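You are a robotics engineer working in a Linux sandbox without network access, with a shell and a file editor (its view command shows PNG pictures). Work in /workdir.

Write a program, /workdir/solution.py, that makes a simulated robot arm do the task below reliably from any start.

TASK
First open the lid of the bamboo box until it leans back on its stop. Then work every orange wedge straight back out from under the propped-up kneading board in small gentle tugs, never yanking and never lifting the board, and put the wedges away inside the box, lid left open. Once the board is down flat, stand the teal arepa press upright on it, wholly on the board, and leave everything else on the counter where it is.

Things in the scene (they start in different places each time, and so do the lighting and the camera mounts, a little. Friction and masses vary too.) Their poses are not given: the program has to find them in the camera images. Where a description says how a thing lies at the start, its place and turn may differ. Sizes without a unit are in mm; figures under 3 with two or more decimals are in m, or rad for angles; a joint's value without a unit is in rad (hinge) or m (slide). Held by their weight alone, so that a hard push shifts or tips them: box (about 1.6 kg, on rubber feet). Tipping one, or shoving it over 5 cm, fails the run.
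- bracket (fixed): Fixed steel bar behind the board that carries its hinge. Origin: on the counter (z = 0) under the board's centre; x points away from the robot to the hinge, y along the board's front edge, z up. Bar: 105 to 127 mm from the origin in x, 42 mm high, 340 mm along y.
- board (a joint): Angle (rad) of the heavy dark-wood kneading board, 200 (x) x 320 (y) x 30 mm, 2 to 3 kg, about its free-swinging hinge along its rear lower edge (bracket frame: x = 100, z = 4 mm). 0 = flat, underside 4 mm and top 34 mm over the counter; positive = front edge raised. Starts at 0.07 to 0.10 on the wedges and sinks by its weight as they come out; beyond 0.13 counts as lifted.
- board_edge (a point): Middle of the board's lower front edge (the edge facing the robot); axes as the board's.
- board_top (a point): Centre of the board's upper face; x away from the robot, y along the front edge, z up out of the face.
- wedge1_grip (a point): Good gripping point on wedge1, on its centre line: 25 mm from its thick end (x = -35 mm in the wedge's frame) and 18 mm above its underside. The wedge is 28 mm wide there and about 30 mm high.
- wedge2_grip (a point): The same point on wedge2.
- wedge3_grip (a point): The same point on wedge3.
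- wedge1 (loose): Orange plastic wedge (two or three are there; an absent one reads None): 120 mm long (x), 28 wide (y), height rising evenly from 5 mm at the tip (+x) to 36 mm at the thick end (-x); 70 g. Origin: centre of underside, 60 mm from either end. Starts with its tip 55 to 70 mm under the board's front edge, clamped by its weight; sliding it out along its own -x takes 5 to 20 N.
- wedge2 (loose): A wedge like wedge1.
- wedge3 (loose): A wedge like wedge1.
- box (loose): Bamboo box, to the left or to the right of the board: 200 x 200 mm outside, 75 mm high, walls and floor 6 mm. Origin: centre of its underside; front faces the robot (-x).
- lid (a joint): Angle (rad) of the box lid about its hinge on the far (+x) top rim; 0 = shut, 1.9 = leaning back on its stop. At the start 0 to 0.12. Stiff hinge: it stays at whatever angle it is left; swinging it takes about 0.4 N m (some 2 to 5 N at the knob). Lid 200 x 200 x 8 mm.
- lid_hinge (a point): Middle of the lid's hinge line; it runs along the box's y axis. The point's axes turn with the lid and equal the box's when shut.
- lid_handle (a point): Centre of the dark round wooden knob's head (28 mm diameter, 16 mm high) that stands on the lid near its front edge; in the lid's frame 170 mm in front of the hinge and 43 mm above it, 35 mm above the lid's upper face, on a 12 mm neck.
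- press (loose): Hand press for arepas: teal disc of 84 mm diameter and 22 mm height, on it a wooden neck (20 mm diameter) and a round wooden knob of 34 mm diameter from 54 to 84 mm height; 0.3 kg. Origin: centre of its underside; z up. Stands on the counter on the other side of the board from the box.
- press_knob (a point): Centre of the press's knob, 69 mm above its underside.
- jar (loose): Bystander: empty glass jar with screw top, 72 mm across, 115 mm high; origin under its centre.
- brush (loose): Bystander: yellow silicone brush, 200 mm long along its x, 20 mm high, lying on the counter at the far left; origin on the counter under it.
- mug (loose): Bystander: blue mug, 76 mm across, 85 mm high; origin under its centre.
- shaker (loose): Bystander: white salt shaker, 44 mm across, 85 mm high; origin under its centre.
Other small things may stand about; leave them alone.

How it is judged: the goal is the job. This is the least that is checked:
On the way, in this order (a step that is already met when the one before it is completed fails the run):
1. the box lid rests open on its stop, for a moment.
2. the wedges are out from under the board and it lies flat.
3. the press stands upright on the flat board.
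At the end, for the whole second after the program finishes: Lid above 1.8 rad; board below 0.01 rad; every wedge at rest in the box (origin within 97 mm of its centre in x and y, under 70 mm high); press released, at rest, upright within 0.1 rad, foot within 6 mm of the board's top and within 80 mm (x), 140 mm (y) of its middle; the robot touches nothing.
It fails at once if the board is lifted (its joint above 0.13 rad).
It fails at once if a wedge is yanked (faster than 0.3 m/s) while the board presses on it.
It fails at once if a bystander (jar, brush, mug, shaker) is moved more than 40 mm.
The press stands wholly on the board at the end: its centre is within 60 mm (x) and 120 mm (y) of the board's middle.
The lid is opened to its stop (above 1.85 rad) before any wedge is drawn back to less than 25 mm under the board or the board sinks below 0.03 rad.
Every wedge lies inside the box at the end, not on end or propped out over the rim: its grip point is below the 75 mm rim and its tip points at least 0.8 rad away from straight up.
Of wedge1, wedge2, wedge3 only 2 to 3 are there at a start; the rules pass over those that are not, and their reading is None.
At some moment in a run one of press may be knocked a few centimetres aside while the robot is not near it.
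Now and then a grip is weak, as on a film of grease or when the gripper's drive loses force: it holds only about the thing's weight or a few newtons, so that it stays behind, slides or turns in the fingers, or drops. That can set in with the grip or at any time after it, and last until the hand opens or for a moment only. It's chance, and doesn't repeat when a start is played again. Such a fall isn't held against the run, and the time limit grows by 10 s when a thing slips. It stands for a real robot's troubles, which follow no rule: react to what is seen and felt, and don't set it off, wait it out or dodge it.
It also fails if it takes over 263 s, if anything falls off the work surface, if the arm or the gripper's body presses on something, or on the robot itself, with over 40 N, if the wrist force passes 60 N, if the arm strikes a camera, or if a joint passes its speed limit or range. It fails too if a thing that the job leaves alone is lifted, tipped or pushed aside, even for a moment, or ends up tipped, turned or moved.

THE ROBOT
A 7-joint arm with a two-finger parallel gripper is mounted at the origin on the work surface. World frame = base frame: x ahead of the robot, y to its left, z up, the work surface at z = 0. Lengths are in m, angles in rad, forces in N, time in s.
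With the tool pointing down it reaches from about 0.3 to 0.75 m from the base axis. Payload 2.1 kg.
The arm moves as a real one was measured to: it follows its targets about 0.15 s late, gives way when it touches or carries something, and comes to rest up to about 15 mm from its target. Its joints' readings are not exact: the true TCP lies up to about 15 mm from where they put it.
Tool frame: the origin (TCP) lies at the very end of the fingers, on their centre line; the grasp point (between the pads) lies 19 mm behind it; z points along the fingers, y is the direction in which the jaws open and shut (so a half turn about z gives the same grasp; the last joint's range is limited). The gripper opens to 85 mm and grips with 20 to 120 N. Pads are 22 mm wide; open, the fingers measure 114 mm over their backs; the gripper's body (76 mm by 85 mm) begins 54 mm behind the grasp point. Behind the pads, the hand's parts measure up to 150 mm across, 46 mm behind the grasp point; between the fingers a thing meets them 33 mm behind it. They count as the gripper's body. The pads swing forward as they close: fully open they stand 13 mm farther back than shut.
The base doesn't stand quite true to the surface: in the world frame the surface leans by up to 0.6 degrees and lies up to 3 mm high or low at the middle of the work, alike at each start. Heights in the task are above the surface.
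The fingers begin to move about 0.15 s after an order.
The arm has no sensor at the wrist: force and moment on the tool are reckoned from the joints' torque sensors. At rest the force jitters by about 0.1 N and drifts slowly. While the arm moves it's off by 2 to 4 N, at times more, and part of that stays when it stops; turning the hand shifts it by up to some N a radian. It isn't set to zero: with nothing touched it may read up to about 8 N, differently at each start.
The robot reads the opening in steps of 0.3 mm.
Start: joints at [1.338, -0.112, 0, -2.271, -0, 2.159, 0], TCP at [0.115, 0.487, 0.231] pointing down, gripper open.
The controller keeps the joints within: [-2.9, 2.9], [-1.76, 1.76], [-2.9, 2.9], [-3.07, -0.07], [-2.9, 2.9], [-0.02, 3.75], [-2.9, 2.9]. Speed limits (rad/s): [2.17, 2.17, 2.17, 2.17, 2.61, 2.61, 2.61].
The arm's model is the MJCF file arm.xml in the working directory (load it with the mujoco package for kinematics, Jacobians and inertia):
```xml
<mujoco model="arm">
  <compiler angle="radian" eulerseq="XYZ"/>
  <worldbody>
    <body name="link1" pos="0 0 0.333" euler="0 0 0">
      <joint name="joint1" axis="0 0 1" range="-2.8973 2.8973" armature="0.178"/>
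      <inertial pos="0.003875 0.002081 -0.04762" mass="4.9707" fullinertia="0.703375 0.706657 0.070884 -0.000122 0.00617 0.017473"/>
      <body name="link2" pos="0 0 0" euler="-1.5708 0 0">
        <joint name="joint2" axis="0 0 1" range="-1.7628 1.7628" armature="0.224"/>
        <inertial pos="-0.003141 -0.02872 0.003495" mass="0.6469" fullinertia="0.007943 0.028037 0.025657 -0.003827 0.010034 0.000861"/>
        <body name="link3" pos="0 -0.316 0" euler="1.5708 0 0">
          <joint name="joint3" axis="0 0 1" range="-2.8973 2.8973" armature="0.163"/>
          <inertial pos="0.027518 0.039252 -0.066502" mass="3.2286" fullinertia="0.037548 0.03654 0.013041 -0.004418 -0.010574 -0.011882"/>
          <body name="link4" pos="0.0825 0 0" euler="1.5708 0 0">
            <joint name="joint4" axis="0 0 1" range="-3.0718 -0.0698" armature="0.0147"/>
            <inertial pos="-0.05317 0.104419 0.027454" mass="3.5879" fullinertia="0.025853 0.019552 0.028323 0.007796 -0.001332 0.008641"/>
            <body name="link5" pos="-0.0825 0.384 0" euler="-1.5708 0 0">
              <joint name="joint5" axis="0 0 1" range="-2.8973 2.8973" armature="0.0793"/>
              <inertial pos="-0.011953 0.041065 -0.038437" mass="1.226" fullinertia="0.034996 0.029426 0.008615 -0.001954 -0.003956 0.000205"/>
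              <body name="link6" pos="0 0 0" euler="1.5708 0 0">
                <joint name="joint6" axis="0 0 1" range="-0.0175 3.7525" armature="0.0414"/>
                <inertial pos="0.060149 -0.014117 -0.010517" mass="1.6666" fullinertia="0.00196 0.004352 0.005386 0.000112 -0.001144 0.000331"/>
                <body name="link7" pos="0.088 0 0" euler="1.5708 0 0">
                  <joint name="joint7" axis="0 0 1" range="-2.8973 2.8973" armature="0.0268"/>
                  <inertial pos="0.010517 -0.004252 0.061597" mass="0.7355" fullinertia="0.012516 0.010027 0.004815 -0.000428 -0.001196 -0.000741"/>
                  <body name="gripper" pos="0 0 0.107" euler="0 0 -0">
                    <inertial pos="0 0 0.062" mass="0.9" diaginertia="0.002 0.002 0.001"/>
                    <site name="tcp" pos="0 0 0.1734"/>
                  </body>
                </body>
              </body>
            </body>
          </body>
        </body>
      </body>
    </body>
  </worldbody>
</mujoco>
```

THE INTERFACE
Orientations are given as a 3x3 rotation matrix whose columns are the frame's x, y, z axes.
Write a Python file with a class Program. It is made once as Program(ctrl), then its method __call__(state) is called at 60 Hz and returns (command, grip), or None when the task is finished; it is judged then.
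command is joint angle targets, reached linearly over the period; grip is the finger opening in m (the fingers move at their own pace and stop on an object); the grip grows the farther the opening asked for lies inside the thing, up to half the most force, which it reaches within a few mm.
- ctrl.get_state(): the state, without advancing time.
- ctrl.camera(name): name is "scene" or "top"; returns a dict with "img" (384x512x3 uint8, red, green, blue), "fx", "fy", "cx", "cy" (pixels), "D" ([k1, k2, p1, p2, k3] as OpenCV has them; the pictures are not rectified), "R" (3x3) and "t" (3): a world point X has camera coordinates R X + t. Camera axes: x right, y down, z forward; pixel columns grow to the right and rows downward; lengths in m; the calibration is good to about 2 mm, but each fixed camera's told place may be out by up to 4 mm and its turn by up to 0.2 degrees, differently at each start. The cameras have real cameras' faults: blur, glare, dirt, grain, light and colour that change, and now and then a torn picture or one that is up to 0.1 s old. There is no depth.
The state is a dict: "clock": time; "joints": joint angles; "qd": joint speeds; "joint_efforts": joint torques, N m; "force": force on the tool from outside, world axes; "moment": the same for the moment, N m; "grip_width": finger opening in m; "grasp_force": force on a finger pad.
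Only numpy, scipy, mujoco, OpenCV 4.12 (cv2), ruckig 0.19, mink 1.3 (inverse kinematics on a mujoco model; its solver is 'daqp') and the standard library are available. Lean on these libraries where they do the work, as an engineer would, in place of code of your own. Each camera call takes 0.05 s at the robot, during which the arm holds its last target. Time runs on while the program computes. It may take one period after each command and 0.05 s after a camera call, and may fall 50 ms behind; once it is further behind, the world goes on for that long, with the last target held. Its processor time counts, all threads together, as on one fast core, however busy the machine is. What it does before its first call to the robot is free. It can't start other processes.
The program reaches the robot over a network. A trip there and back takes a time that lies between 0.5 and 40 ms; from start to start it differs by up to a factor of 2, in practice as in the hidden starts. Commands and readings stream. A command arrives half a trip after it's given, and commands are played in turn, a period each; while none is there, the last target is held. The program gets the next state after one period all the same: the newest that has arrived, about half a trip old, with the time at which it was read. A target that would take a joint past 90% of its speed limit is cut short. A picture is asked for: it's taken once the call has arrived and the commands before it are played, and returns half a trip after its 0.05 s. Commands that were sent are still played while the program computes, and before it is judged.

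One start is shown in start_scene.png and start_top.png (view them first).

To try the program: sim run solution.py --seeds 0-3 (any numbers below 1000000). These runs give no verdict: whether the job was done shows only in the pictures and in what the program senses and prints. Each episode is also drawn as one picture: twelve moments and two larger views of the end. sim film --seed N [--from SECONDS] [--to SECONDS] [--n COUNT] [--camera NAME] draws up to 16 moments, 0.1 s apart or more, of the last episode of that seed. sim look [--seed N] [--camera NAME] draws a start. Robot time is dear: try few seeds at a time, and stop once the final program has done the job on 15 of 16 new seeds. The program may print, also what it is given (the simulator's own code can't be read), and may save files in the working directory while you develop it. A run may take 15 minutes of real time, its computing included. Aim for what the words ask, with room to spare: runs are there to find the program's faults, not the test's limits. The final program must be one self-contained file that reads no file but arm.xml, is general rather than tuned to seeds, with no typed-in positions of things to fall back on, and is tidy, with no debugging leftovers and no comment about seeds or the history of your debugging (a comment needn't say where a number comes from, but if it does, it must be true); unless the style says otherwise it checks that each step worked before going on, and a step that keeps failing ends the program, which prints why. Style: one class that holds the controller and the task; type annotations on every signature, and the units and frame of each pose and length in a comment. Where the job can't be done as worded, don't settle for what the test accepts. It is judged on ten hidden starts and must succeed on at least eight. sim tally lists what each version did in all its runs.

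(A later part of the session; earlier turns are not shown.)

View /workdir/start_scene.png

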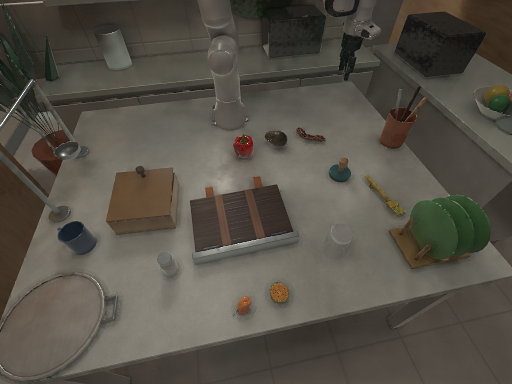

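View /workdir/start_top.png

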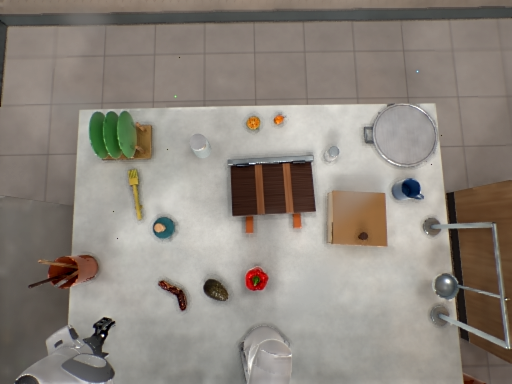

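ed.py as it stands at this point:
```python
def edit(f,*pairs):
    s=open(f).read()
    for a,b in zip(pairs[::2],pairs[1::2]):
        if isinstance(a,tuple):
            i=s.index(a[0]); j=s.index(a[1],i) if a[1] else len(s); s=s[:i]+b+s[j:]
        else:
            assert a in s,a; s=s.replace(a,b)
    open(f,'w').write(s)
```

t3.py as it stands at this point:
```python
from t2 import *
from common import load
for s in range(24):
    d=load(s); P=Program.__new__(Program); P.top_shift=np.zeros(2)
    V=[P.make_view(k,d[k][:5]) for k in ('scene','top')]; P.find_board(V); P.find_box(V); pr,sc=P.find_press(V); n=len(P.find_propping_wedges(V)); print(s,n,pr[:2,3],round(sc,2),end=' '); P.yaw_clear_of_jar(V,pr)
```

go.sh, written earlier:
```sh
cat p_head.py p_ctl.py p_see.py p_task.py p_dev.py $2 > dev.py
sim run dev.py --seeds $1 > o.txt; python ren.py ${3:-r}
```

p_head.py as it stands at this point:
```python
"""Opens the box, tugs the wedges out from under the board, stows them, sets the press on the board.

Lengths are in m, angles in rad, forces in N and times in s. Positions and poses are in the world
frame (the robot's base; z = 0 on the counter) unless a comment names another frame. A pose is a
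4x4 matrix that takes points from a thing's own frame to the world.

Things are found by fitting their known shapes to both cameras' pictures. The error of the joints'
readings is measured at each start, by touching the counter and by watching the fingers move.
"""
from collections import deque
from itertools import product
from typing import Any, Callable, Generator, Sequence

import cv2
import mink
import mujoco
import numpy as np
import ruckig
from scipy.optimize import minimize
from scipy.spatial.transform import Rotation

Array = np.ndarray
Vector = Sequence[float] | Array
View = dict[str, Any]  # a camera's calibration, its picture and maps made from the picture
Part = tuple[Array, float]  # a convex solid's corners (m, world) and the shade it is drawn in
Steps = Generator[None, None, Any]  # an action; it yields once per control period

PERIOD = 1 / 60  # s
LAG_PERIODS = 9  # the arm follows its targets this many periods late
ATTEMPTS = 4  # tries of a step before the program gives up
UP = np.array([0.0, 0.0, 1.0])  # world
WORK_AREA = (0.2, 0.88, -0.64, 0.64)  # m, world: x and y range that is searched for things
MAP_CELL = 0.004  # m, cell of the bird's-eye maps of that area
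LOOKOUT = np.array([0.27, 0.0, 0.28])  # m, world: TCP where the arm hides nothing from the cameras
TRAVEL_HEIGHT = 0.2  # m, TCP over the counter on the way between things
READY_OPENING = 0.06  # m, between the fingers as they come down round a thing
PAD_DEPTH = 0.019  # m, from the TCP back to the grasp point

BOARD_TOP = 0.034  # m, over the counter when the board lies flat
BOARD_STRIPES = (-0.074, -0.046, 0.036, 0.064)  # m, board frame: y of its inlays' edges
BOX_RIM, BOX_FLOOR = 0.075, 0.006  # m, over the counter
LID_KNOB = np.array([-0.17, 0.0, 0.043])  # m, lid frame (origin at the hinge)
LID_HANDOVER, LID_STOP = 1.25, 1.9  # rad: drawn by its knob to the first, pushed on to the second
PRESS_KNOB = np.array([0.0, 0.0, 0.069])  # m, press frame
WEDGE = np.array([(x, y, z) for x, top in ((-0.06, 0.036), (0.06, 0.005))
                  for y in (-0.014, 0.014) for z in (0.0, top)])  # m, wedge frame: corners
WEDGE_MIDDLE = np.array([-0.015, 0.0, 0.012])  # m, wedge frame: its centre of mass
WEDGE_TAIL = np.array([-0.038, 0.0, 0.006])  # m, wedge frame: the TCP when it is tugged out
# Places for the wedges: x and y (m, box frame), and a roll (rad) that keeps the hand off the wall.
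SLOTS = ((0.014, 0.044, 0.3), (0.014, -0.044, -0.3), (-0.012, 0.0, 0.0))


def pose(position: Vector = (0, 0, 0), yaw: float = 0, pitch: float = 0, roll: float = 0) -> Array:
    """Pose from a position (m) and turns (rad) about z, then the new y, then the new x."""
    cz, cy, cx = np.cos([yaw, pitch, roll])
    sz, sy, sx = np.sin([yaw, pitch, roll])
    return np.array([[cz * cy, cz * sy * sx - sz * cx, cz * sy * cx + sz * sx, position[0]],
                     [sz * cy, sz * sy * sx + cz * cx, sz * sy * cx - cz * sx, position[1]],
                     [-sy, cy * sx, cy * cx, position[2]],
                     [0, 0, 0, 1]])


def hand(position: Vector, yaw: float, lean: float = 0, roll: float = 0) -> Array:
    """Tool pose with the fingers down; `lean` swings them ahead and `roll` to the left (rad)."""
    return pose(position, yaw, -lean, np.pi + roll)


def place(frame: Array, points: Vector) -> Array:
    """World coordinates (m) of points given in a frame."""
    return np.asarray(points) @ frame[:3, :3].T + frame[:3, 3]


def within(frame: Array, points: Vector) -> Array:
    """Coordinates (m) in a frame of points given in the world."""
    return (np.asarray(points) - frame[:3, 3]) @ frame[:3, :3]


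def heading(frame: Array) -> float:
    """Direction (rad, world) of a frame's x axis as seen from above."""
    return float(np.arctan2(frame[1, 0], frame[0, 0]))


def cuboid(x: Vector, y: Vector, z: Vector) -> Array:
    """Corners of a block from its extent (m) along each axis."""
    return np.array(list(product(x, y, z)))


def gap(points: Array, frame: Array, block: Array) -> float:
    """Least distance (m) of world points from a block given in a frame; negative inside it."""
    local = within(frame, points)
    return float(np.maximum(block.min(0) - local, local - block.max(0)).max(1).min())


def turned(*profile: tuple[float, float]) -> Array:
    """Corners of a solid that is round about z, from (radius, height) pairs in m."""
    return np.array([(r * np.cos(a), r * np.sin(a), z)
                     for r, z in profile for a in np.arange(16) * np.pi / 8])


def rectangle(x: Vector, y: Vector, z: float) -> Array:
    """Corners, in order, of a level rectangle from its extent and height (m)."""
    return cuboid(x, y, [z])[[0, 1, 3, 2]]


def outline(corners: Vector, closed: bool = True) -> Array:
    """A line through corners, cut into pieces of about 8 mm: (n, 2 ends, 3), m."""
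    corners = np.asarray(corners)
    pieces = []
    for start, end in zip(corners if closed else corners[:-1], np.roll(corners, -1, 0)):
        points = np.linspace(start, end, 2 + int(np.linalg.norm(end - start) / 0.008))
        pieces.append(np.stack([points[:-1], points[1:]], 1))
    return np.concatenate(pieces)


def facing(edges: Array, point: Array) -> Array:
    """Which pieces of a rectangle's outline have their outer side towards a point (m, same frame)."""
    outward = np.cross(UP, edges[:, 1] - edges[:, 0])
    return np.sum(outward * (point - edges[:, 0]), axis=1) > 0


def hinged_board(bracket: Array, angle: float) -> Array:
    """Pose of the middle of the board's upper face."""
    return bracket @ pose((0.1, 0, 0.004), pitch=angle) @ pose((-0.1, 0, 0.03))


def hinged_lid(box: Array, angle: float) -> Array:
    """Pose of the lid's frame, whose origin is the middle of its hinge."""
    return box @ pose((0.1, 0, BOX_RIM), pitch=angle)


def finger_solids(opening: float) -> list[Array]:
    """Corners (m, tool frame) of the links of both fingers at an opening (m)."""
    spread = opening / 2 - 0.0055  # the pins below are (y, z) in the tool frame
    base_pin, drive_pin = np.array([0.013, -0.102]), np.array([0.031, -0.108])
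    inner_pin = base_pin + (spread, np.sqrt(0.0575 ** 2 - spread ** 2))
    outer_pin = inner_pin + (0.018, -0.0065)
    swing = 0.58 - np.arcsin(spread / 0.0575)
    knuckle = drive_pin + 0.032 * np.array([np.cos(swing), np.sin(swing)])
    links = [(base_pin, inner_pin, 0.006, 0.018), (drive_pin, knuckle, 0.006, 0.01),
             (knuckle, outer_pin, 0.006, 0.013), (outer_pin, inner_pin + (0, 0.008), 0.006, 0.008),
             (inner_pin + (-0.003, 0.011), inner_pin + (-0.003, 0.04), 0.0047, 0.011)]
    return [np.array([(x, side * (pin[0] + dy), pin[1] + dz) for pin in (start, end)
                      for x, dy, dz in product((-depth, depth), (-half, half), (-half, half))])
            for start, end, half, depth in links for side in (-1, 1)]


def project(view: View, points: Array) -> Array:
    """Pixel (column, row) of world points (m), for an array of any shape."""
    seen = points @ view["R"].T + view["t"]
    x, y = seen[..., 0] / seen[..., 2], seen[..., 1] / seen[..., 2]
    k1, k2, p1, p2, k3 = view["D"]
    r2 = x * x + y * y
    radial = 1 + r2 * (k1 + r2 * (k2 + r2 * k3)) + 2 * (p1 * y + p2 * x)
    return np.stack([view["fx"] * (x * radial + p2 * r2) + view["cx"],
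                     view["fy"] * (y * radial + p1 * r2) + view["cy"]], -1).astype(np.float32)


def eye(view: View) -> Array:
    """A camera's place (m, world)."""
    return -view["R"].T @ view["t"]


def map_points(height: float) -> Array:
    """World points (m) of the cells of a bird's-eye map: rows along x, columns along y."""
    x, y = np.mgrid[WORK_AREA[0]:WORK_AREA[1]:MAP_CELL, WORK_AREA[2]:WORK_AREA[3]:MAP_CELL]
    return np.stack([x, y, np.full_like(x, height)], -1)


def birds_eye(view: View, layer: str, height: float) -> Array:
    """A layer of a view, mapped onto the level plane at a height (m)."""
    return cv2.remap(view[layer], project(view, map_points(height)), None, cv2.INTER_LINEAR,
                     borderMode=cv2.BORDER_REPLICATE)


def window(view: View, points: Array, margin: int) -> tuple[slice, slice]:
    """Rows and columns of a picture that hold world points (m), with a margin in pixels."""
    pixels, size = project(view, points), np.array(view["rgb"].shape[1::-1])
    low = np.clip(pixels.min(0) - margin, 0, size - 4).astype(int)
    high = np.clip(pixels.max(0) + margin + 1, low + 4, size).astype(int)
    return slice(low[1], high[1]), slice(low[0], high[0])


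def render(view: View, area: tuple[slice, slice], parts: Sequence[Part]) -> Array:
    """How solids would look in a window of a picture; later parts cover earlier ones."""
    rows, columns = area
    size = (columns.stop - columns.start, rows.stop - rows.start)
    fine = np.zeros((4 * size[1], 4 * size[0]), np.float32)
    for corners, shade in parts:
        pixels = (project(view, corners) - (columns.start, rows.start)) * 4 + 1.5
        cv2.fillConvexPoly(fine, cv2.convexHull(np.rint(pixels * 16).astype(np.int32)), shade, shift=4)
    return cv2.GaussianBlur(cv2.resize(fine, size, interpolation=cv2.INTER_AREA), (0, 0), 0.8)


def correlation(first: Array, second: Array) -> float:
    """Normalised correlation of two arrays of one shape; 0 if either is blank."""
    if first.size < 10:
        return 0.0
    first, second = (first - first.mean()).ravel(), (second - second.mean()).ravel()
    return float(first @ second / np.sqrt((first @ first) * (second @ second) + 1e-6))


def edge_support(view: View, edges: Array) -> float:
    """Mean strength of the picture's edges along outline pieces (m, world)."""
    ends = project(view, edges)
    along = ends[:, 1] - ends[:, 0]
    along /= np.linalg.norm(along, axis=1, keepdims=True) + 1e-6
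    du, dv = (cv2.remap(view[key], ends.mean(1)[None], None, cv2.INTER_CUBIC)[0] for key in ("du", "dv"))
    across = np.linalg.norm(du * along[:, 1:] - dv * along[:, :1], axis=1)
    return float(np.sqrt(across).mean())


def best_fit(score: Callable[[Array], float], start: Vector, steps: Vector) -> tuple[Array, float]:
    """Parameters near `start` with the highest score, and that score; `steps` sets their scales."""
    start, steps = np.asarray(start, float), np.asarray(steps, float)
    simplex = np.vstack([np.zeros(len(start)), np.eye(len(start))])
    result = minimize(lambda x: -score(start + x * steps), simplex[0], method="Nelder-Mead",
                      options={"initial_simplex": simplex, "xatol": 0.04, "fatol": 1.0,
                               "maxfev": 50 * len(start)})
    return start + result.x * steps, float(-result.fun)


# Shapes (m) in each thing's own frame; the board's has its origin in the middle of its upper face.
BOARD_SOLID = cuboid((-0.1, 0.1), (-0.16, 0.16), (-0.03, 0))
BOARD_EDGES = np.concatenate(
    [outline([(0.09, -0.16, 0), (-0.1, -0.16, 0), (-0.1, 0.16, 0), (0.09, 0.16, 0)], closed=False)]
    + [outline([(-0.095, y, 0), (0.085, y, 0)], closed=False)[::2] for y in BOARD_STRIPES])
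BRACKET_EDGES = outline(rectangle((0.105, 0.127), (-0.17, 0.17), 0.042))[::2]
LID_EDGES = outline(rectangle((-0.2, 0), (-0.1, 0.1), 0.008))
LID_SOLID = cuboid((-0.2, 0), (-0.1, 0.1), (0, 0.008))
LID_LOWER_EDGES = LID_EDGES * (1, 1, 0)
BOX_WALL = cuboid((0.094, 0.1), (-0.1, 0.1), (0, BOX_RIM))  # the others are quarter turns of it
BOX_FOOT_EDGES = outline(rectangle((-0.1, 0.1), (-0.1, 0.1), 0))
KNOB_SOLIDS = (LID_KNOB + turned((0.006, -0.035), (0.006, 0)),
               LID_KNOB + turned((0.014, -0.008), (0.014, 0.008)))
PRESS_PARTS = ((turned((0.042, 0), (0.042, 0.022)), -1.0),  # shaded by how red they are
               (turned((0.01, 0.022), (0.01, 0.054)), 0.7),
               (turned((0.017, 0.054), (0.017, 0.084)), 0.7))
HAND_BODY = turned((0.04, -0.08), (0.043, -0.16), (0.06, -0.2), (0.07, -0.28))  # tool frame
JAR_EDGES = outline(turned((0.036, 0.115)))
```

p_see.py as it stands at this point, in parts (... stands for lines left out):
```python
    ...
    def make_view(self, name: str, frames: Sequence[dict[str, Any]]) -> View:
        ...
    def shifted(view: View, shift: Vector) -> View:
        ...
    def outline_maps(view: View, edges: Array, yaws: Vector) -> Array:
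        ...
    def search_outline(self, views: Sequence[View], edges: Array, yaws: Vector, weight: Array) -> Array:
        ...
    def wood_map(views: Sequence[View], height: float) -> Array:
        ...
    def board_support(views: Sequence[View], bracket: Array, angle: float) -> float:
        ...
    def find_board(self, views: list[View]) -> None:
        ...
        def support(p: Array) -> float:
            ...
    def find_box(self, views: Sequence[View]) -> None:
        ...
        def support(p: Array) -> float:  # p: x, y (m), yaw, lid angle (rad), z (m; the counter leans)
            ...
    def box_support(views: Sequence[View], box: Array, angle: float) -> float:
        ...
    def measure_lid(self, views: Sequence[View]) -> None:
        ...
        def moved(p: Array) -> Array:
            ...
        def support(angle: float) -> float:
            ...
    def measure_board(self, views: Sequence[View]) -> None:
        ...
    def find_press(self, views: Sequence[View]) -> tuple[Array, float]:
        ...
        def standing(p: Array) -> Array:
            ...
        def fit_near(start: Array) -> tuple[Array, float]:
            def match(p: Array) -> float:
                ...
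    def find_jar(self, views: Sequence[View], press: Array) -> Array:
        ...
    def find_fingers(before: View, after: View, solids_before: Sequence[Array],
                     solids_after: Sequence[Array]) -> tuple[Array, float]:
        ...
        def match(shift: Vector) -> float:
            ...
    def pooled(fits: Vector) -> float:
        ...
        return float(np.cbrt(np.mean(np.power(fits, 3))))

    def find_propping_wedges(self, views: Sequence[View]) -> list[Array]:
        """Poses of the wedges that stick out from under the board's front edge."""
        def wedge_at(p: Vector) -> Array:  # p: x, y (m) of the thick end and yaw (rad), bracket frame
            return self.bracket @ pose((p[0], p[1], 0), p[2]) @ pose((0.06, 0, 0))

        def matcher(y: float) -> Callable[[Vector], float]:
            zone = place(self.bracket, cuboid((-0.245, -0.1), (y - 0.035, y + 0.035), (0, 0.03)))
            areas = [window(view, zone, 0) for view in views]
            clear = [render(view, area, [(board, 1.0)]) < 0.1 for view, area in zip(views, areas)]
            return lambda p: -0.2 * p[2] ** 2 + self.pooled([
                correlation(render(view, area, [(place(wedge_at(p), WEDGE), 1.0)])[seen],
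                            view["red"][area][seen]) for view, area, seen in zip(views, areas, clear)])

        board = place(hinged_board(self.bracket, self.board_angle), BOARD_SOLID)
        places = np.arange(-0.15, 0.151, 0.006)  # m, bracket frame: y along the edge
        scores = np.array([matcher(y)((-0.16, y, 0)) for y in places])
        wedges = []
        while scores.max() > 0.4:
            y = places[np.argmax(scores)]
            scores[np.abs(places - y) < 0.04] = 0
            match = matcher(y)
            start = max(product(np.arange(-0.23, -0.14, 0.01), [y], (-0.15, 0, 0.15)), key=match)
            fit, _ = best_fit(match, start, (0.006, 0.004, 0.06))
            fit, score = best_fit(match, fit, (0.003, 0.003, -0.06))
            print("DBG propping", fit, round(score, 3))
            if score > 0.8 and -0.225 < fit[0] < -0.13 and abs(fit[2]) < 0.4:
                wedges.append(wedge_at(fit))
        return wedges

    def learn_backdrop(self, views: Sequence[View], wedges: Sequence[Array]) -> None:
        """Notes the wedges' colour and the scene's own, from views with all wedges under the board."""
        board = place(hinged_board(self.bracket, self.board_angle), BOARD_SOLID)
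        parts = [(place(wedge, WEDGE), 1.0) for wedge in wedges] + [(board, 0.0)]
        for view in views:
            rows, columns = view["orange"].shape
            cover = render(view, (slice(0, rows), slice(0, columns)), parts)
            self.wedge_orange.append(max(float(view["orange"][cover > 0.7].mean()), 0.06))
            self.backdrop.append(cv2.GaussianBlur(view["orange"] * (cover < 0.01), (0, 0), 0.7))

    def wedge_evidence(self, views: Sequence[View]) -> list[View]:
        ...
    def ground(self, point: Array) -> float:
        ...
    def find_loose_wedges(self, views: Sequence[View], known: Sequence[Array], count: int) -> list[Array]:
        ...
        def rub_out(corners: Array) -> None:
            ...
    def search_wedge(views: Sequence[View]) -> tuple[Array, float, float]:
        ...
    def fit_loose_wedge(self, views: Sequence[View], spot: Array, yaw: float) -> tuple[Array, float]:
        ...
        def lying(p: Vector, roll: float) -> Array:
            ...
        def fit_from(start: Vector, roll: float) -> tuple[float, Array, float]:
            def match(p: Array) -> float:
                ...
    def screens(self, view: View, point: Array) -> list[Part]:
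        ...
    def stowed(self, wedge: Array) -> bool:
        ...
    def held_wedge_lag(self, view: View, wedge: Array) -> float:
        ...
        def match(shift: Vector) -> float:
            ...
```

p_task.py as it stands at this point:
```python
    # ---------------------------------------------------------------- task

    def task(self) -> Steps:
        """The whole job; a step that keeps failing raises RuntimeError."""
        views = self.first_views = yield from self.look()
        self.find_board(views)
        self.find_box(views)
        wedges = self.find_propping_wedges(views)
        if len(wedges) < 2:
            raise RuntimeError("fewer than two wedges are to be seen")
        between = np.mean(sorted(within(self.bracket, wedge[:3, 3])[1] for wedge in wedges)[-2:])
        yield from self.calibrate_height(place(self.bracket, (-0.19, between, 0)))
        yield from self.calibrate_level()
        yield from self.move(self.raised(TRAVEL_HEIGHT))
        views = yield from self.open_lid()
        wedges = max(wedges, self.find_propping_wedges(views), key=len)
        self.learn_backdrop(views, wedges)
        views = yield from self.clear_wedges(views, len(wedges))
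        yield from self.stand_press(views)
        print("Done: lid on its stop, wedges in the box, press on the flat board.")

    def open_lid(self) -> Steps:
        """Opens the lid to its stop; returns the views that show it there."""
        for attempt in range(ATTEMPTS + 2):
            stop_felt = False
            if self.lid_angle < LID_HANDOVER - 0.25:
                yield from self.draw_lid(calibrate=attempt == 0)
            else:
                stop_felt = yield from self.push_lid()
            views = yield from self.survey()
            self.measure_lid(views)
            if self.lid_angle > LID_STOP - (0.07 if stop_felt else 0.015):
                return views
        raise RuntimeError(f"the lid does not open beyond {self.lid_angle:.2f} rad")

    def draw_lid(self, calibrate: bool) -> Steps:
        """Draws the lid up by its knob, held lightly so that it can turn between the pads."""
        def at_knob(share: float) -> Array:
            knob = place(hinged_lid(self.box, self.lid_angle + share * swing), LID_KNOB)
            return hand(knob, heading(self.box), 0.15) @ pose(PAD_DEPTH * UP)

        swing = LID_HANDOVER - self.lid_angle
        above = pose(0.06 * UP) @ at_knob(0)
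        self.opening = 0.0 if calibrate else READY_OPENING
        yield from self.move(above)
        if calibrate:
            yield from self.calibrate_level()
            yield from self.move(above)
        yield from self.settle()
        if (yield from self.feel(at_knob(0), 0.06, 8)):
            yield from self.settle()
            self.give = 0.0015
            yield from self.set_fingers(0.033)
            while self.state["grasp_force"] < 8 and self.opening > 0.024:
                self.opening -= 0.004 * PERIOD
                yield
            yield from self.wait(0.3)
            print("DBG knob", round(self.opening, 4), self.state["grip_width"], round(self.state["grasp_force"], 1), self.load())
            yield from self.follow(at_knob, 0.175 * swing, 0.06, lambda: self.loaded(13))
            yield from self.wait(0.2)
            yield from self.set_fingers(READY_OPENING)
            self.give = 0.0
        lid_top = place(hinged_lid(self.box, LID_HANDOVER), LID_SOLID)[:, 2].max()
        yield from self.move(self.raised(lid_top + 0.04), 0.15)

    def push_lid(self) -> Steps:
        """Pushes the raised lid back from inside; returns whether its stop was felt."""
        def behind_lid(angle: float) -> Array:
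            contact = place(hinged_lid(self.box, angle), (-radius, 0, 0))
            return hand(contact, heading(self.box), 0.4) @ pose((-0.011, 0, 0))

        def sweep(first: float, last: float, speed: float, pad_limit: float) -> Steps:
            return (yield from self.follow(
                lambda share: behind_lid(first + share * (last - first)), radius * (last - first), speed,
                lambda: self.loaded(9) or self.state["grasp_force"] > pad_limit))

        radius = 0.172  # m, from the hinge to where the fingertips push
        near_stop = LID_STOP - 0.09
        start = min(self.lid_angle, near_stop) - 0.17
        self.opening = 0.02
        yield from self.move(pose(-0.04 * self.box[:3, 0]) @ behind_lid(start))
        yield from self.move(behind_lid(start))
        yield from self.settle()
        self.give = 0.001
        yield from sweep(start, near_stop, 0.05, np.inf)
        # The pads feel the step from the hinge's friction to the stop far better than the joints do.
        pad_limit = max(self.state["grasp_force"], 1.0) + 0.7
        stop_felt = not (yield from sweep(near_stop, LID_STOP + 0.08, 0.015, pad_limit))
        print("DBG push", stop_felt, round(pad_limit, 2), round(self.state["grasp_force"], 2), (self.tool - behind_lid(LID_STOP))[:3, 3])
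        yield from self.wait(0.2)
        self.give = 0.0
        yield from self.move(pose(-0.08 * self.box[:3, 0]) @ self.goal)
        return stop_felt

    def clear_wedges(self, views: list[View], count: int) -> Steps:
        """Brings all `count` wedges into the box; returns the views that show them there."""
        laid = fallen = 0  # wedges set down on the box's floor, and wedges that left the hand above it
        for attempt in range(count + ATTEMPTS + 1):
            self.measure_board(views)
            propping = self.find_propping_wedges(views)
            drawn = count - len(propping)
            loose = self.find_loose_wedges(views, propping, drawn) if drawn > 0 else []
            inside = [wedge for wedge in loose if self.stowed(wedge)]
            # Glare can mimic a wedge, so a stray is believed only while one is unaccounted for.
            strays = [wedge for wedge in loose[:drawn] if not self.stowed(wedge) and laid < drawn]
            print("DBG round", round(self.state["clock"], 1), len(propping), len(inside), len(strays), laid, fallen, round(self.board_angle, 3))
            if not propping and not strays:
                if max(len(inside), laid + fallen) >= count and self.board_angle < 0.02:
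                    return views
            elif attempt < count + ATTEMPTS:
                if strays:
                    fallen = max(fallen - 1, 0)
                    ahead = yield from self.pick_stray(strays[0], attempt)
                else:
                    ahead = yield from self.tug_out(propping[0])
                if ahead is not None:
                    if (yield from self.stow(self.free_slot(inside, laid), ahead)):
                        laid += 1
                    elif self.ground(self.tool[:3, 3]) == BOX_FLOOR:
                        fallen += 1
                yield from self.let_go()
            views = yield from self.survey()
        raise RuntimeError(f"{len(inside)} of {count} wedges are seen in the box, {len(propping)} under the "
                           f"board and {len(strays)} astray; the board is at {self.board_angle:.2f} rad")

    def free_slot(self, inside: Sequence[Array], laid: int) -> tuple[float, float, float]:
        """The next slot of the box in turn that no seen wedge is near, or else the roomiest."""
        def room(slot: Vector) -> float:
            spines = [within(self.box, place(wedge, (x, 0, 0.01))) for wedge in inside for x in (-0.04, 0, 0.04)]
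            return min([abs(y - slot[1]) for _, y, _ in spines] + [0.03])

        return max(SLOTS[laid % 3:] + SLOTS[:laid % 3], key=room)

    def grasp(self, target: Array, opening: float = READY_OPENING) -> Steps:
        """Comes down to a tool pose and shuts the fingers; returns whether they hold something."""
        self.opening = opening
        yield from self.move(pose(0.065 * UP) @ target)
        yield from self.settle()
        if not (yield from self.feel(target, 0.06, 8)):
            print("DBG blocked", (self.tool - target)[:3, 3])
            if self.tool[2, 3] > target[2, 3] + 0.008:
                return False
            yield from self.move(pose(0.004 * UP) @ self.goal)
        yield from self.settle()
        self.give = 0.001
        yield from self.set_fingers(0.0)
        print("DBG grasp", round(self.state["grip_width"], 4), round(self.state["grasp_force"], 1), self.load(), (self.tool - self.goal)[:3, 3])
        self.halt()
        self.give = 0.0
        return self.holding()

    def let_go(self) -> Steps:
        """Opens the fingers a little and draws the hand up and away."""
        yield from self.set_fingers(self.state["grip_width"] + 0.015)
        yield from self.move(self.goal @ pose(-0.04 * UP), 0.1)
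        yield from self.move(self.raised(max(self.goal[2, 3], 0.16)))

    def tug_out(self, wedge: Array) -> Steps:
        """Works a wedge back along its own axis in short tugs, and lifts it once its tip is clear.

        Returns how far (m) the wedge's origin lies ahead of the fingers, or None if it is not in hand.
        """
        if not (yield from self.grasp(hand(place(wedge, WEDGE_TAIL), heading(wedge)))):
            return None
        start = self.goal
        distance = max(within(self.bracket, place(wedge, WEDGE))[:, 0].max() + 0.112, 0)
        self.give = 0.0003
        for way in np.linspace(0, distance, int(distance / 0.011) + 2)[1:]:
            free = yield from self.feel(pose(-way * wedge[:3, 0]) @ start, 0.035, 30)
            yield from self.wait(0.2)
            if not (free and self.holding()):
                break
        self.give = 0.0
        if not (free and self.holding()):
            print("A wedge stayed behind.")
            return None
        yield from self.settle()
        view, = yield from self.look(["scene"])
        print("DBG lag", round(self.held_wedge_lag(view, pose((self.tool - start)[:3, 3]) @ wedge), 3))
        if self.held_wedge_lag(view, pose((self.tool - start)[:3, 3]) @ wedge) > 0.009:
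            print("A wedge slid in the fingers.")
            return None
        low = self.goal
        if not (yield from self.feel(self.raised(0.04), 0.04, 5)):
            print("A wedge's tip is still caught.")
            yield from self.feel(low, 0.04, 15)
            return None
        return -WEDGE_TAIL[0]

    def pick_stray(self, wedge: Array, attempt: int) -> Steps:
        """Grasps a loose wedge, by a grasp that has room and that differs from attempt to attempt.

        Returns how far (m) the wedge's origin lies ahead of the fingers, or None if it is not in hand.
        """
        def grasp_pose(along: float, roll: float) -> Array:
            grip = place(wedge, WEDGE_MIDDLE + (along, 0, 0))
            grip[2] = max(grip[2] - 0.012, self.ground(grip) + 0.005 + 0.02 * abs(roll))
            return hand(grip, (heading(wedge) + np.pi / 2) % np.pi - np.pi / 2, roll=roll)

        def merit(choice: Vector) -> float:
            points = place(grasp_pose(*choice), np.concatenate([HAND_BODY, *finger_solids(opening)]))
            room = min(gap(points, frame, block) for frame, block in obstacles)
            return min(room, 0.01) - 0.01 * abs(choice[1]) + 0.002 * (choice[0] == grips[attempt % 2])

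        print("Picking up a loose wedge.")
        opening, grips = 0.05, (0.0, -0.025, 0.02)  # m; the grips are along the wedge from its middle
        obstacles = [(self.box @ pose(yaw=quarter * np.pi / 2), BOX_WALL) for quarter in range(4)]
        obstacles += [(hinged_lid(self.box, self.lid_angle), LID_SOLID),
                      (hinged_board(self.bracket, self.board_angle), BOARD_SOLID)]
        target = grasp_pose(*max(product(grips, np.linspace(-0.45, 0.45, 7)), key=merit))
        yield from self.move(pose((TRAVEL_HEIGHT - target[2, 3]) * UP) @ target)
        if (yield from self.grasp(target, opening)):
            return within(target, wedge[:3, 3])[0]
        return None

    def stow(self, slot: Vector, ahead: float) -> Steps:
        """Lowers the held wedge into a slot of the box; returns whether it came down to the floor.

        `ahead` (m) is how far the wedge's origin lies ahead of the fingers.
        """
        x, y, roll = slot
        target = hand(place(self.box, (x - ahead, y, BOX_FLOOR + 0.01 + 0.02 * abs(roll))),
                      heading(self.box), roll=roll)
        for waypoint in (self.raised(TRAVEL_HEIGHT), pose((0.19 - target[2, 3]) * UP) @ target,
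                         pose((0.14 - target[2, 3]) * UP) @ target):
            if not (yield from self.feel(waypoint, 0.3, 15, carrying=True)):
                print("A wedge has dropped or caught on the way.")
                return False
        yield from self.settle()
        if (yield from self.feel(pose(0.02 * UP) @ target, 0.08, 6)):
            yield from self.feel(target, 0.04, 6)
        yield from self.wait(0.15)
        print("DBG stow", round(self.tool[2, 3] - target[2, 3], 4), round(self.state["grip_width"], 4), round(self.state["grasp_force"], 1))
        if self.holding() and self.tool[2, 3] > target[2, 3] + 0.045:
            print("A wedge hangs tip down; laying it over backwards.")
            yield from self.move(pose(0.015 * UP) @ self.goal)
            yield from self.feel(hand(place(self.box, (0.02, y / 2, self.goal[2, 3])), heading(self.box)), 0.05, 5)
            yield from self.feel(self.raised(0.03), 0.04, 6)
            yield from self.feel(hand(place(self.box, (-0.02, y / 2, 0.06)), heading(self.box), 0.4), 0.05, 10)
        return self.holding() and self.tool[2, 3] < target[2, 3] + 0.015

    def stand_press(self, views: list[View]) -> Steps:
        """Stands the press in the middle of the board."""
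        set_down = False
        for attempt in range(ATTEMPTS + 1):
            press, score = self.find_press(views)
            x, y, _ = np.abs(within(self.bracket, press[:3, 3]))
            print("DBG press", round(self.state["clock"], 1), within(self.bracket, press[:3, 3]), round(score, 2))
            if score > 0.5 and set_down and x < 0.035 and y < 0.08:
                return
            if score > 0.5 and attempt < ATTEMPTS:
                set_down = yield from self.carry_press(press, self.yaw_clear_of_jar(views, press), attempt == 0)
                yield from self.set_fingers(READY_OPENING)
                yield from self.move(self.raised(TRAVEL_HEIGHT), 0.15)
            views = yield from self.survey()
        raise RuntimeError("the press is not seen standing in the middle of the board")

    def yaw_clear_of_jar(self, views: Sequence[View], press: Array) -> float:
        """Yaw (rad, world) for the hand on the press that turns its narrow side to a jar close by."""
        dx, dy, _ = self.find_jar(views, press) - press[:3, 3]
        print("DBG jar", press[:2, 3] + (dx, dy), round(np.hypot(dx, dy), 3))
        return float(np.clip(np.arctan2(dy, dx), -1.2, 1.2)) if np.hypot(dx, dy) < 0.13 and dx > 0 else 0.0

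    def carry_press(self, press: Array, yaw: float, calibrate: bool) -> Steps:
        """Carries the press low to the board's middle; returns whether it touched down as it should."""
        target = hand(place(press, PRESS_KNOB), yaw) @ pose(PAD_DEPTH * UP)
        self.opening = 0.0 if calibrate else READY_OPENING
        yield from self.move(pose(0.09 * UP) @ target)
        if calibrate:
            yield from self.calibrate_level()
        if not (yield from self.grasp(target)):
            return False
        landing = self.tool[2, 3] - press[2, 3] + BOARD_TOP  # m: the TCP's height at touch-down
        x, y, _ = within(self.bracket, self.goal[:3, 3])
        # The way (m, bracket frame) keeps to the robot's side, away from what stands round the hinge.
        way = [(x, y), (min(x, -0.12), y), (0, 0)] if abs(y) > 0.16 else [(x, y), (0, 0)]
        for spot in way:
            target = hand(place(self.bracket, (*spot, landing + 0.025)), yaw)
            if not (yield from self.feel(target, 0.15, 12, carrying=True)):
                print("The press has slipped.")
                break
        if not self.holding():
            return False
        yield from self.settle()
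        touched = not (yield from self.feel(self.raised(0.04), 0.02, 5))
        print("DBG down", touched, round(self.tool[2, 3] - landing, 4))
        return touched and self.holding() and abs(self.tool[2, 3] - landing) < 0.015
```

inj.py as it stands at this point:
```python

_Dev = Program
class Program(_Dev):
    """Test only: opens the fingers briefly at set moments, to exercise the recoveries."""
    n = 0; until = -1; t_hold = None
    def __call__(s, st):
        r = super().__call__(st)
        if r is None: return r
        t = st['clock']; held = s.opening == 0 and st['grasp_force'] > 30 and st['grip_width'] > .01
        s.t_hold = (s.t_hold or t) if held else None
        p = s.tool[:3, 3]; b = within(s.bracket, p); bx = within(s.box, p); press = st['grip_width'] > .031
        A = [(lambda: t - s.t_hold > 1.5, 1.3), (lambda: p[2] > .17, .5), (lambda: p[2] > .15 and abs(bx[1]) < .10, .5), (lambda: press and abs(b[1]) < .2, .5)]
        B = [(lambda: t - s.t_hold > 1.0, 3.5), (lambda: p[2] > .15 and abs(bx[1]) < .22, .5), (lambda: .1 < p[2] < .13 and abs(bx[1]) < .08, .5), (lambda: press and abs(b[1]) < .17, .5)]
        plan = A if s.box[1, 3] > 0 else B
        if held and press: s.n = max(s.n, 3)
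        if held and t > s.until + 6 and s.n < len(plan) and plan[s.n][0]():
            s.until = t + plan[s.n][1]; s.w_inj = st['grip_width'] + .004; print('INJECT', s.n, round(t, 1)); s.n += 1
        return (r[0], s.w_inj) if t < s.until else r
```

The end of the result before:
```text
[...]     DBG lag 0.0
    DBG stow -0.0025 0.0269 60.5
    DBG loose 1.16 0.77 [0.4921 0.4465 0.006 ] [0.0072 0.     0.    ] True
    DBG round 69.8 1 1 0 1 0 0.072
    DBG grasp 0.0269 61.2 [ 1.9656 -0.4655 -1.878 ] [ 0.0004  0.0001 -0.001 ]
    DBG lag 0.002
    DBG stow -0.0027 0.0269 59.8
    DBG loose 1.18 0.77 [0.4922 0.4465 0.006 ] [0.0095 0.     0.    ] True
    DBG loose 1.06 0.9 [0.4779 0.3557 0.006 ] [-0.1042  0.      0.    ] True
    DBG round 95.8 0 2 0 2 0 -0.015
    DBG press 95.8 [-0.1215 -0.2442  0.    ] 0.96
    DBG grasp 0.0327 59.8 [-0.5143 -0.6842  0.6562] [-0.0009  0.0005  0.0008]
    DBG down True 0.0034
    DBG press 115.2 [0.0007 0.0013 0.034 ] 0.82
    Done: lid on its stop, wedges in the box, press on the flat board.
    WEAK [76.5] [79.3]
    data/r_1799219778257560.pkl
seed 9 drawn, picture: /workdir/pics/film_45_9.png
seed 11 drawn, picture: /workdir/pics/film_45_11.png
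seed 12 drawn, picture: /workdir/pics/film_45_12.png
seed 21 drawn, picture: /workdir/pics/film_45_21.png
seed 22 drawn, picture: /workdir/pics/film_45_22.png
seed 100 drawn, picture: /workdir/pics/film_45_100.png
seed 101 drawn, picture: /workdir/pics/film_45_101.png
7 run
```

```bash
cd /workdir; python - <<'E'
from ed import edit
edit('p_head.py',('HAND_BODY =','JAR_EDGES ='),'''# Points (tool frame) that fill the hand with its fingers 50 mm apart, the space between them too.
HAND_POINTS = np.concatenate([
    cuboid((-x, 0, x), np.linspace(-y, y, 25), [z])
    for x, y, z in ((0.011, 0.033, -0.003), (0.011, 0.04, -0.03), (0.02, 0.058, -0.05),
                    (0.038, 0.066, -0.08), (0.043, 0.066, -0.11), (0.07, 0.07, -0.2))])
''')
edit('p_see.py',('        def matcher(y','    def learn_backdrop'),'''        def fit_near(y: float, refine: bool) -> tuple[Array, float]:
            """Parameters of a wedge near `y` (m, bracket frame), and its fit in the better picture."""
            def fits(p: Vector) -> list[float]:
                parts = [(place(wedge_at(p), WEDGE), 1.0)]
                return [correlation(render(view, area, parts)[seen], red) if red.std() > 0.012 else 0.0
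                        for view, area, seen, red in zip(views, areas, clear, reds)]

            def match(p: Vector) -> float:
                return self.pooled(fits(p)) - 0.2 * p[2] ** 2

            zone = place(self.bracket, cuboid((-0.245, -0.1), (y - 0.035, y + 0.035), (0, 0.03)))
            areas = [window(view, zone, 0) for view in views]
            clear = [render(view, area, [(board, 1.0)]) < 0.1 for view, area in zip(views, areas)]
            reds = [view["red"][area][seen] for view, area, seen in zip(views, areas, clear)]
            fit = np.array([-0.16, y, 0])
            if refine:
                fit = max(product(np.arange(-0.23, -0.14, 0.01), [y], (-0.15, 0, 0.15)), key=match)
                for steps in ((0.006, 0.004, 0.06), (0.003, 0.003, -0.06)):
                    fit, _ = best_fit(match, fit, steps)
            return fit, max(fits(fit))

        board = place(hinged_board(self.bracket, self.board_angle), BOARD_SOLID)
        places = np.arange(-0.15, 0.151, 0.006)  # m, bracket frame: y along the edge
        scores = np.array([fit_near(y, refine=False)[1] for y in places])
        wedges = []
        while scores.max() > 0.5 and len(wedges) < 3:
            y = places[np.argmax(scores)]
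            scores[np.abs(places - y) < 0.04] = 0
            fit, score = fit_near(y, refine=True)
            print("DBG propping", fit, round(score, 3))
            if score > 0.88 and -0.225 < fit[0] < -0.13 and abs(fit[1] - y) < 0.015:
                wedges.append(wedge_at(fit))
        return wedges

''')
edit('p_task.py',('        def merit(','    def stow('),'''        def merit(choice: Vector) -> float:
            room = self.room(place(grasp_pose(*choice), HAND_POINTS))
            return min(room, 0.01) - 0.01 * abs(choice[1]) + 0.002 * (choice[0] == grips[attempt % 2])

        grips = (0.0, -0.025, 0.02)  # m, along the wedge from its middle
        target = grasp_pose(*max(product(grips, np.linspace(-0.45, 0.45, 7)), key=merit))
        print("DBG room", self.room(place(target, HAND_POINTS)), target[:3, 2])
        if self.room(place(target, HAND_POINTS)) < 0.003 and self.ground(wedge[:3, 3]) == 0:
            yield from self.slide_clear(wedge)
            return None
        print("Picking up a loose wedge.")
        yield from self.move(pose((TRAVEL_HEIGHT - target[2, 3]) * UP) @ target)
        if (yield from self.grasp(target, 0.05)):
            return within(target, wedge[:3, 3])[0]
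        return None

    def room(self, points: Array) -> float:
        """Least distance (m) of world points from the box's walls, its lid and the board."""
        blocks = [(self.box @ pose(yaw=quarter * np.pi / 2), BOX_WALL) for quarter in range(4)]
        blocks += [(hinged_lid(self.box, self.lid_angle), LID_SOLID),
                   (hinged_board(self.bracket, self.board_angle), BOARD_SOLID)]
        return min(gap(points, frame, block) for frame, block in blocks)

    def slide_clear(self, wedge: Array) -> Steps:
        """Slides a wedge that lies too tight to grasp into the open, with the fingertips on its top."""
        def merit(shift: Array) -> float:
            return (self.room(place(wedge, WEDGE) + shift / 3)
                    - 0.1 * np.linalg.norm(middle + shift - place(self.bracket, (-0.2, 0, 0))))

        print("Sliding a loose wedge into the open.")
        middle = place(wedge, WEDGE_MIDDLE)
        shift = max(turned((0.055, 0)), key=merit)  # m, world
        yaw = (np.arctan2(shift[1], shift[0]) + np.pi / 2) % np.pi - np.pi / 2
        lean = -0.25 * np.sign(shift[:2] @ (np.cos(yaw), np.sin(yaw)))
        self.opening = 0.0
        yield from self.move(hand((*middle[:2], TRAVEL_HEIGHT), yaw, lean))
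        yield from self.move(self.raised(0.1))
        yield from self.settle()
        if not (yield from self.feel(self.raised(0.01), 0.03, 5)) and self.tool[2, 3] < middle[2] + 0.025:
            self.give = 0.001
            yield from self.feel(pose(-0.005 * UP) @ self.goal, 0.03, 20)
            yield from self.feel(pose(shift) @ self.goal, 0.05, 20)
            self.give = 0.0

''',
"def room(slot","def space(slot","key=room)","key=space)",
'''            drawn = count - len(propping)
''','''            count = min(max(count, laid + len(propping)), 3)  # one may have been hidden by glare
            drawn = count - len(propping)
''',
"        for attempt in range(count + ATTEMPTS + 1):","        last_attempt = count + ATTEMPTS + 1\n        for attempt in range(last_attempt + 1):","elif attempt < count + ATTEMPTS:","elif attempt < last_attempt:")
edit('inj.py',('        A = [','        plan ='),'''        A = [(lambda: p[2] > .15 and abs(bx[1]) < .17, .9), (lambda: p[2] > .15 and abs(bx[1]) < .20, .9), (lambda: False, .5), (lambda: press and abs(b[1]) < .225, .9)]
        B = [(lambda: p[2] > .15 and abs(bx[1]) < .22, .5), (lambda: p[2] > .15 and abs(bx[1]) < .185, .9), (lambda: False, .5), (lambda: press and abs(b[1]) < .25, .9)]
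''',"st['grip_width'] + .004","st['grip_width'] + (.03 if press else .004)")
E
python t3.py | awk '/propping/{printf "%s ", $NF; next}{print "|",$1,$2}' | paste - - -; sh go.sh 8,10,7,23 inj.py i | grep -v -e 'DBG cal' -e 'DBG propping' -e 'DBG knob' -e 'DBG jar' -e 'DBG lid' -e 'DBG push'
```

```text
0.984 0.983 | 0 2	0.992 0.99 0.983 | 1 3	0.983 0.984 | 2 2
0.986 0.99 0.992 | 3 3	0.988 0.981 0.973 | 4 3	0.993 0.987 0.981 | 5 3
0.989 0.988 0.986 | 6 3	0.988 0.987 0.992 | 7 3	0.991 0.995 | 8 2
0.977 0.962 0.98 | 9 3	0.986 0.991 | 10 2	0.988 0.989 0.986 | 11 3
0.992 0.99 | 12 2	0.989 0.991 0.991 | 13 3	0.986 0.985 0.994 | 14 3
0.994 0.994 | 15 2	0.993 0.994 0.989 | 16 3	0.995 0.991 | 17 2
0.982 0.988 0.982 | 18 3	0.986 0.991 0.989 | 19 3	0.988 0.989 | 20 2
0.976 0.986 | 21 2	0.979 0.989 0.993 | 22 3	0.983 0.992 | 23 2
seed 8: ran (150.55 s, 3.95 s of it while the program computed)
  peaks (forces smoothed over 0.04 s; joint_speed as a share of its limit): {'wrist_N': 13.73, 'joint_speed': 0.56}
  printed:
    DBG round 46.2 2 0 0 0 0 0.057
    DBG grasp 0.0269 60.1 [ 0.6172 -0.2587 -1.195 ] [0.001  0.0002 0.0017]
    DBG lag -0.004
    INJECT 0 61.4
    A wedge has dropped or caught on the way.
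    DBG loose 1.19 0.97 [ 0.4422 -0.2527  0.    ] [0.0005 0.     0.    ] False
    DBG round 66.5 1 0 1 0 1 0.057
    DBG room 0.007346631757637681 [ 0.0002 -0.435  -0.9004]
    Picking up a loose wedge.
    DBG grasp 0.0231 56.0 [ 1.2543 -1.0373  0.7508] [ 0.0002 -0.0002  0.0009]
    INJECT 1 75.0
    DBG stow 0.0063 0.0231 61.6
    DBG loose 0.92 0.86 [ 0.4761 -0.3362  0.006 ] [-0.0869  0.      0.    ] True
    DBG round 85.6 1 1 0 1 0 0.057
    DBG grasp 0.0269 61.3 [ 0.3867  0.0408 -1.4035] [-0.0001 -0.0003  0.0001]
    DBG lag -0.004
    DBG stow -0.0025 0.0269 61.2
    DBG loose 1.09 0.75 [ 0.4622 -0.4402  0.006 ] [-0.0179  0.      0.    ] True
    DBG loose 1.03 0.87 [ 0.4762 -0.336   0.006 ] [-0.0898  0.      0.    ] True
    DBG round 110.9 0 2 0 2 0 -0.021
    DBG press 110.9 [0.0041 0.4345 0.    ] 0.93
    DBG grasp 0.0327 59.9 [ 0.1044  1.1576 -0.001 ] [ 0.0002 -0.0003 -0.    ]
    INJECT 3 125.7
    The press has slipped.
    DBG press 131.3 [-0.0596  0.2192  0.    ] 0.83
    DBG grasp 0.0327 60.2 [-0.9089  0.763   1.9577] [ 0.0018  0.001  -0.0011]
    DBG down True -0.0008
    DBG press 148.9 [-0.002   0.0022  0.034 ] 0.86
    Done: lid on its stop, wedges in the box, press on the flat board.
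    WEAK [61.6] [76.0]
    data/r_1799220050832244.pkl
seed 10: ran (146.63 s, 4.66 s of it while the program computed)
  peaks (forces smoothed over 0.04 s; joint_speed as a share of its limit): {'wrist_N': 8.57, 'joint_speed': 0.58}
  printed:
    DBG round 44.3 2 0 0 0 0 0.081
    DBG grasp 0.0269 61.0 [ 0.6034  0.6552 -0.9888] [ 0.0014  0.0004 -0.0007]
    DBG lag -0.002
    INJECT 0 60.0
    A wedge has dropped or caught on the way.
    DBG loose 0.97 0.94 [ 0.5378 -0.155   0.014 ] [-0.1425  0.     -1.5708] False
    DBG round 65.0 1 0 1 0 1 0.084
    DBG room 0.008879495091766818 [-0.042  -0.2925 -0.9553]
    Picking up a loose wedge.
    INJECT 3 71.9
    DBG grasp 0.0329 55.6 [ 0.4854  0.0995 -0.201 ] [ 0.0014 -0.0007  0.0005]
    A wedge has dropped or caught on the way.
    DBG loose 0.95 0.95 [ 0.5369 -0.1582  0.014 ] [-0.0714  0.     -1.5708] False
    DBG round 77.2 1 0 1 0 0 0.081
    DBG room 0.01362593673558514 [-0.031  -0.4339 -0.9004]
    Picking up a loose wedge.
    DBG grasp 0.0277 52.4 [ 1.1203 -0.7245 -0.3905] [ 0.0007 -0.0006  0.0007]
    DBG stow -0.0012 0.0277 52.4
    DBG loose 1.07 0.88 [ 0.568  -0.2567  0.006 ] [0.0036 0.     0.    ] True
    DBG round 96.2 1 1 0 1 0 0.081
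    DBG grasp 0.0269 61.1 [ 0.2583  0.6618 -0.5395] [ 0.0011  0.0003 -0.0017]
    DBG lag -0.004
    DBG stow -0.0026 0.0269 61.0
    DBG loose 1.06 0.91 [ 0.5561 -0.3362  0.006 ] [0.0351 0.     0.    ] True
    DBG loose 1.06 0.88 [ 0.568  -0.2567  0.006 ] [0.0036 0.     0.    ] True
    DBG round 122.3 0 2 0 2 0 -0.009
    DBG press 122.3 [-0.2115  0.41    0.    ] 0.95
    DBG grasp 0.0327 59.9 [-0.4096  0.6617  0.1886] [-0.0003 -0.0003  0.0007]
    DBG down True -0.0022
    DBG press 144.9 [0.001  0.0027 0.034 ] 0.85
    Done: lid on its stop, wedges in the box, press on the flat board.
    WEAK [60.2] [60.6]
    data/r_1799220045055909.pkl
seed 7: ran (166.33 s, 5.58 s of it while the program computed)
  peaks (forces smoothed over 0.04 s; joint_speed as a share of its limit): {'wrist_N': 15.06, 'joint_speed': 0.53}
  printed:
    DBG round 43.6 3 0 0 0 0 0.081
    DBG grasp 0.0269 62.1 [ 0.3932 -0.8465 -0.6776] [0.0013 0.0001 0.0009]
    DBG lag -0.002
    INJECT 0 58.8
    A wedge has dropped or caught on the way.
    DBG loose 0.82 0.83 [0.4569 0.2845 0.02  ] [-0.2577  0.     -1.5708] True
    DBG round 64.3 2 1 0 0 1 0.081
    DBG grasp 0.0272 59.9 [ 0.1812  1.9317 -0.8426] [0.0013 0.0008 0.0003]
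    DBG lag -0.004
    INJECT 1 79.2
    A wedge has dropped or caught on the way.
    DBG loose 0.98 0.95 [0.4351 0.1498 0.    ] [-2.426  0.     0.   ] False
    DBG loose 0.83 0.83 [0.4568 0.285  0.02  ] [-0.2549  0.     -1.5708] True
    DBG round 84.7 1 1 1 0 2 0.081
    DBG room 0.011867068574766201 [-0.098   0.1128 -0.9888]
    Picking up a loose wedge.
    DBG grasp 0.028 57.0 [0.4966 0.0118 0.054 ] [0.0006 0.0004 0.001 ]
    DBG stow -0.0025 0.028 57.0
    DBG loose 1.06 0.75 [0.4842 0.3645 0.006 ] [3.0191 0.     0.    ] True
    DBG loose 0.84 0.83 [0.4567 0.2848 0.02  ] [-0.2584  0.     -1.5708] True
    DBG round 103.7 1 2 0 1 1 0.081
    DBG grasp 0.0269 61.4 [ 0.8753 -0.5189 -2.3503] [ 0.0005 -0.0006 -0.0007]
    DBG lag -0.004
    DBG stow 0.0245 0.0269 61.9
    DBG loose 0.97 0.7 [0.4721 0.3605 0.006 ] [0.1165 0.     0.    ] True
    DBG loose 0.7 0.75 [0.4658 0.3051 0.02  ] [-0.5159  0.      1.5708] True
    DBG loose 0.28 0.43 [0.4405 0.3264 0.02  ] [-0.36    0.     -1.5708] True
    DBG round 129.1 0 2 0 1 2 -0.003
    DBG press 129.1 [-0.1716 -0.3828  0.    ] 0.95
    DBG grasp 0.0327 60.0 [-0.5403 -0.2305  0.6649] [-0.0008  0.0008  0.0007]
    INJECT 3 141.4
    The press has slipped.
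    DBG press 147.3 [-0.0829 -0.203   0.    ] 0.87
    DBG grasp 0.0327 60.2 [0.3462 0.7519 2.4941] [ 0.002  -0.0004 -0.0009]
    DBG down True 0.0028
    DBG press 164.6 [0.0001 0.0021 0.034 ] 0.89
    Done: lid on its stop, wedges in the box, press on the flat board.
    WEAK [59.0] [80.3]
    data/r_1799220070161400.pkl
seed 23: ran (133.95 s, 3.91 s of it while the program computed)
  peaks (forces smoothed over 0.04 s; joint_speed as a share of its limit): {'wrist_N': 13.85, 'joint_speed': 0.54}
  printed:
    DBG round 43.9 2 0 0 0 0 0.072
    DBG grasp 0.0272 60.2 [-0.4883  0.3329 -2.9861] [ 0.0009  0.0002 -0.001 ]
    DBG lag -0.002
    INJECT 0 58.9
    A wedge has dropped or caught on the way.
    DBG loose 0.96 0.91 [0.4903 0.3231 0.006 ] [-0.1418  0.      0.    ] True
    DBG round 64.6 1 1 0 0 1 0.072
    DBG grasp 0.0269 63.2 [ 0.745  -1.5799 -1.2042] [ 0.0002 -0.0006 -0.0008]
    DBG lag -0.004
    INJECT 1 80.8
    A wedge has dropped or caught on the way.
    DBG loose 1.06 0.9 [0.5364 0.3761 0.02  ] [-0.3995  0.      1.5708] True
    DBG loose 0.98 0.91 [0.4903 0.323  0.006 ] [-0.1433  0.      0.    ] True
    DBG round 86.6 0 2 0 0 2 -0.012
    DBG press 86.6 [-0.1662 -0.4745  0.    ] 0.89
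    DBG grasp 0.0327 60.1 [-0.8247  0.0515  0.2265] [-0.0009  0.0008  0.0009]
    INJECT 3 99.1
    The press has slipped.
    DBG press 105.0 [-0.072  -0.2027  0.    ] 0.57
    DBG blocked [-0.0008  0.0002  0.0373]
    DBG press 113.7 [-0.0718 -0.2029  0.    ] 0.58
    DBG blocked [-0.0009 -0.0003  0.0374]
    DBG press 122.4 [-0.0716 -0.204   0.    ] 0.58
    DBG blocked [-0.0036  0.0007  0.0368]
    DBG press 131.1 [-0.0696 -0.2048  0.    ] 0.57
    Giving up: the press is not seen standing in the middle of the board.
    WEAK [59.2] [99.2]
    data/r_1799220028198945.pkl
seed 7 drawn, picture: /workdir/pics/film_49_7.png
seed 8 drawn, picture: /workdir/pics/film_49_8.png
seed 10 drawn, picture: /workdir/pics/film_49_10.png
seed 23 drawn, picture: /workdir/pics/film_49_23.png
4 run
```

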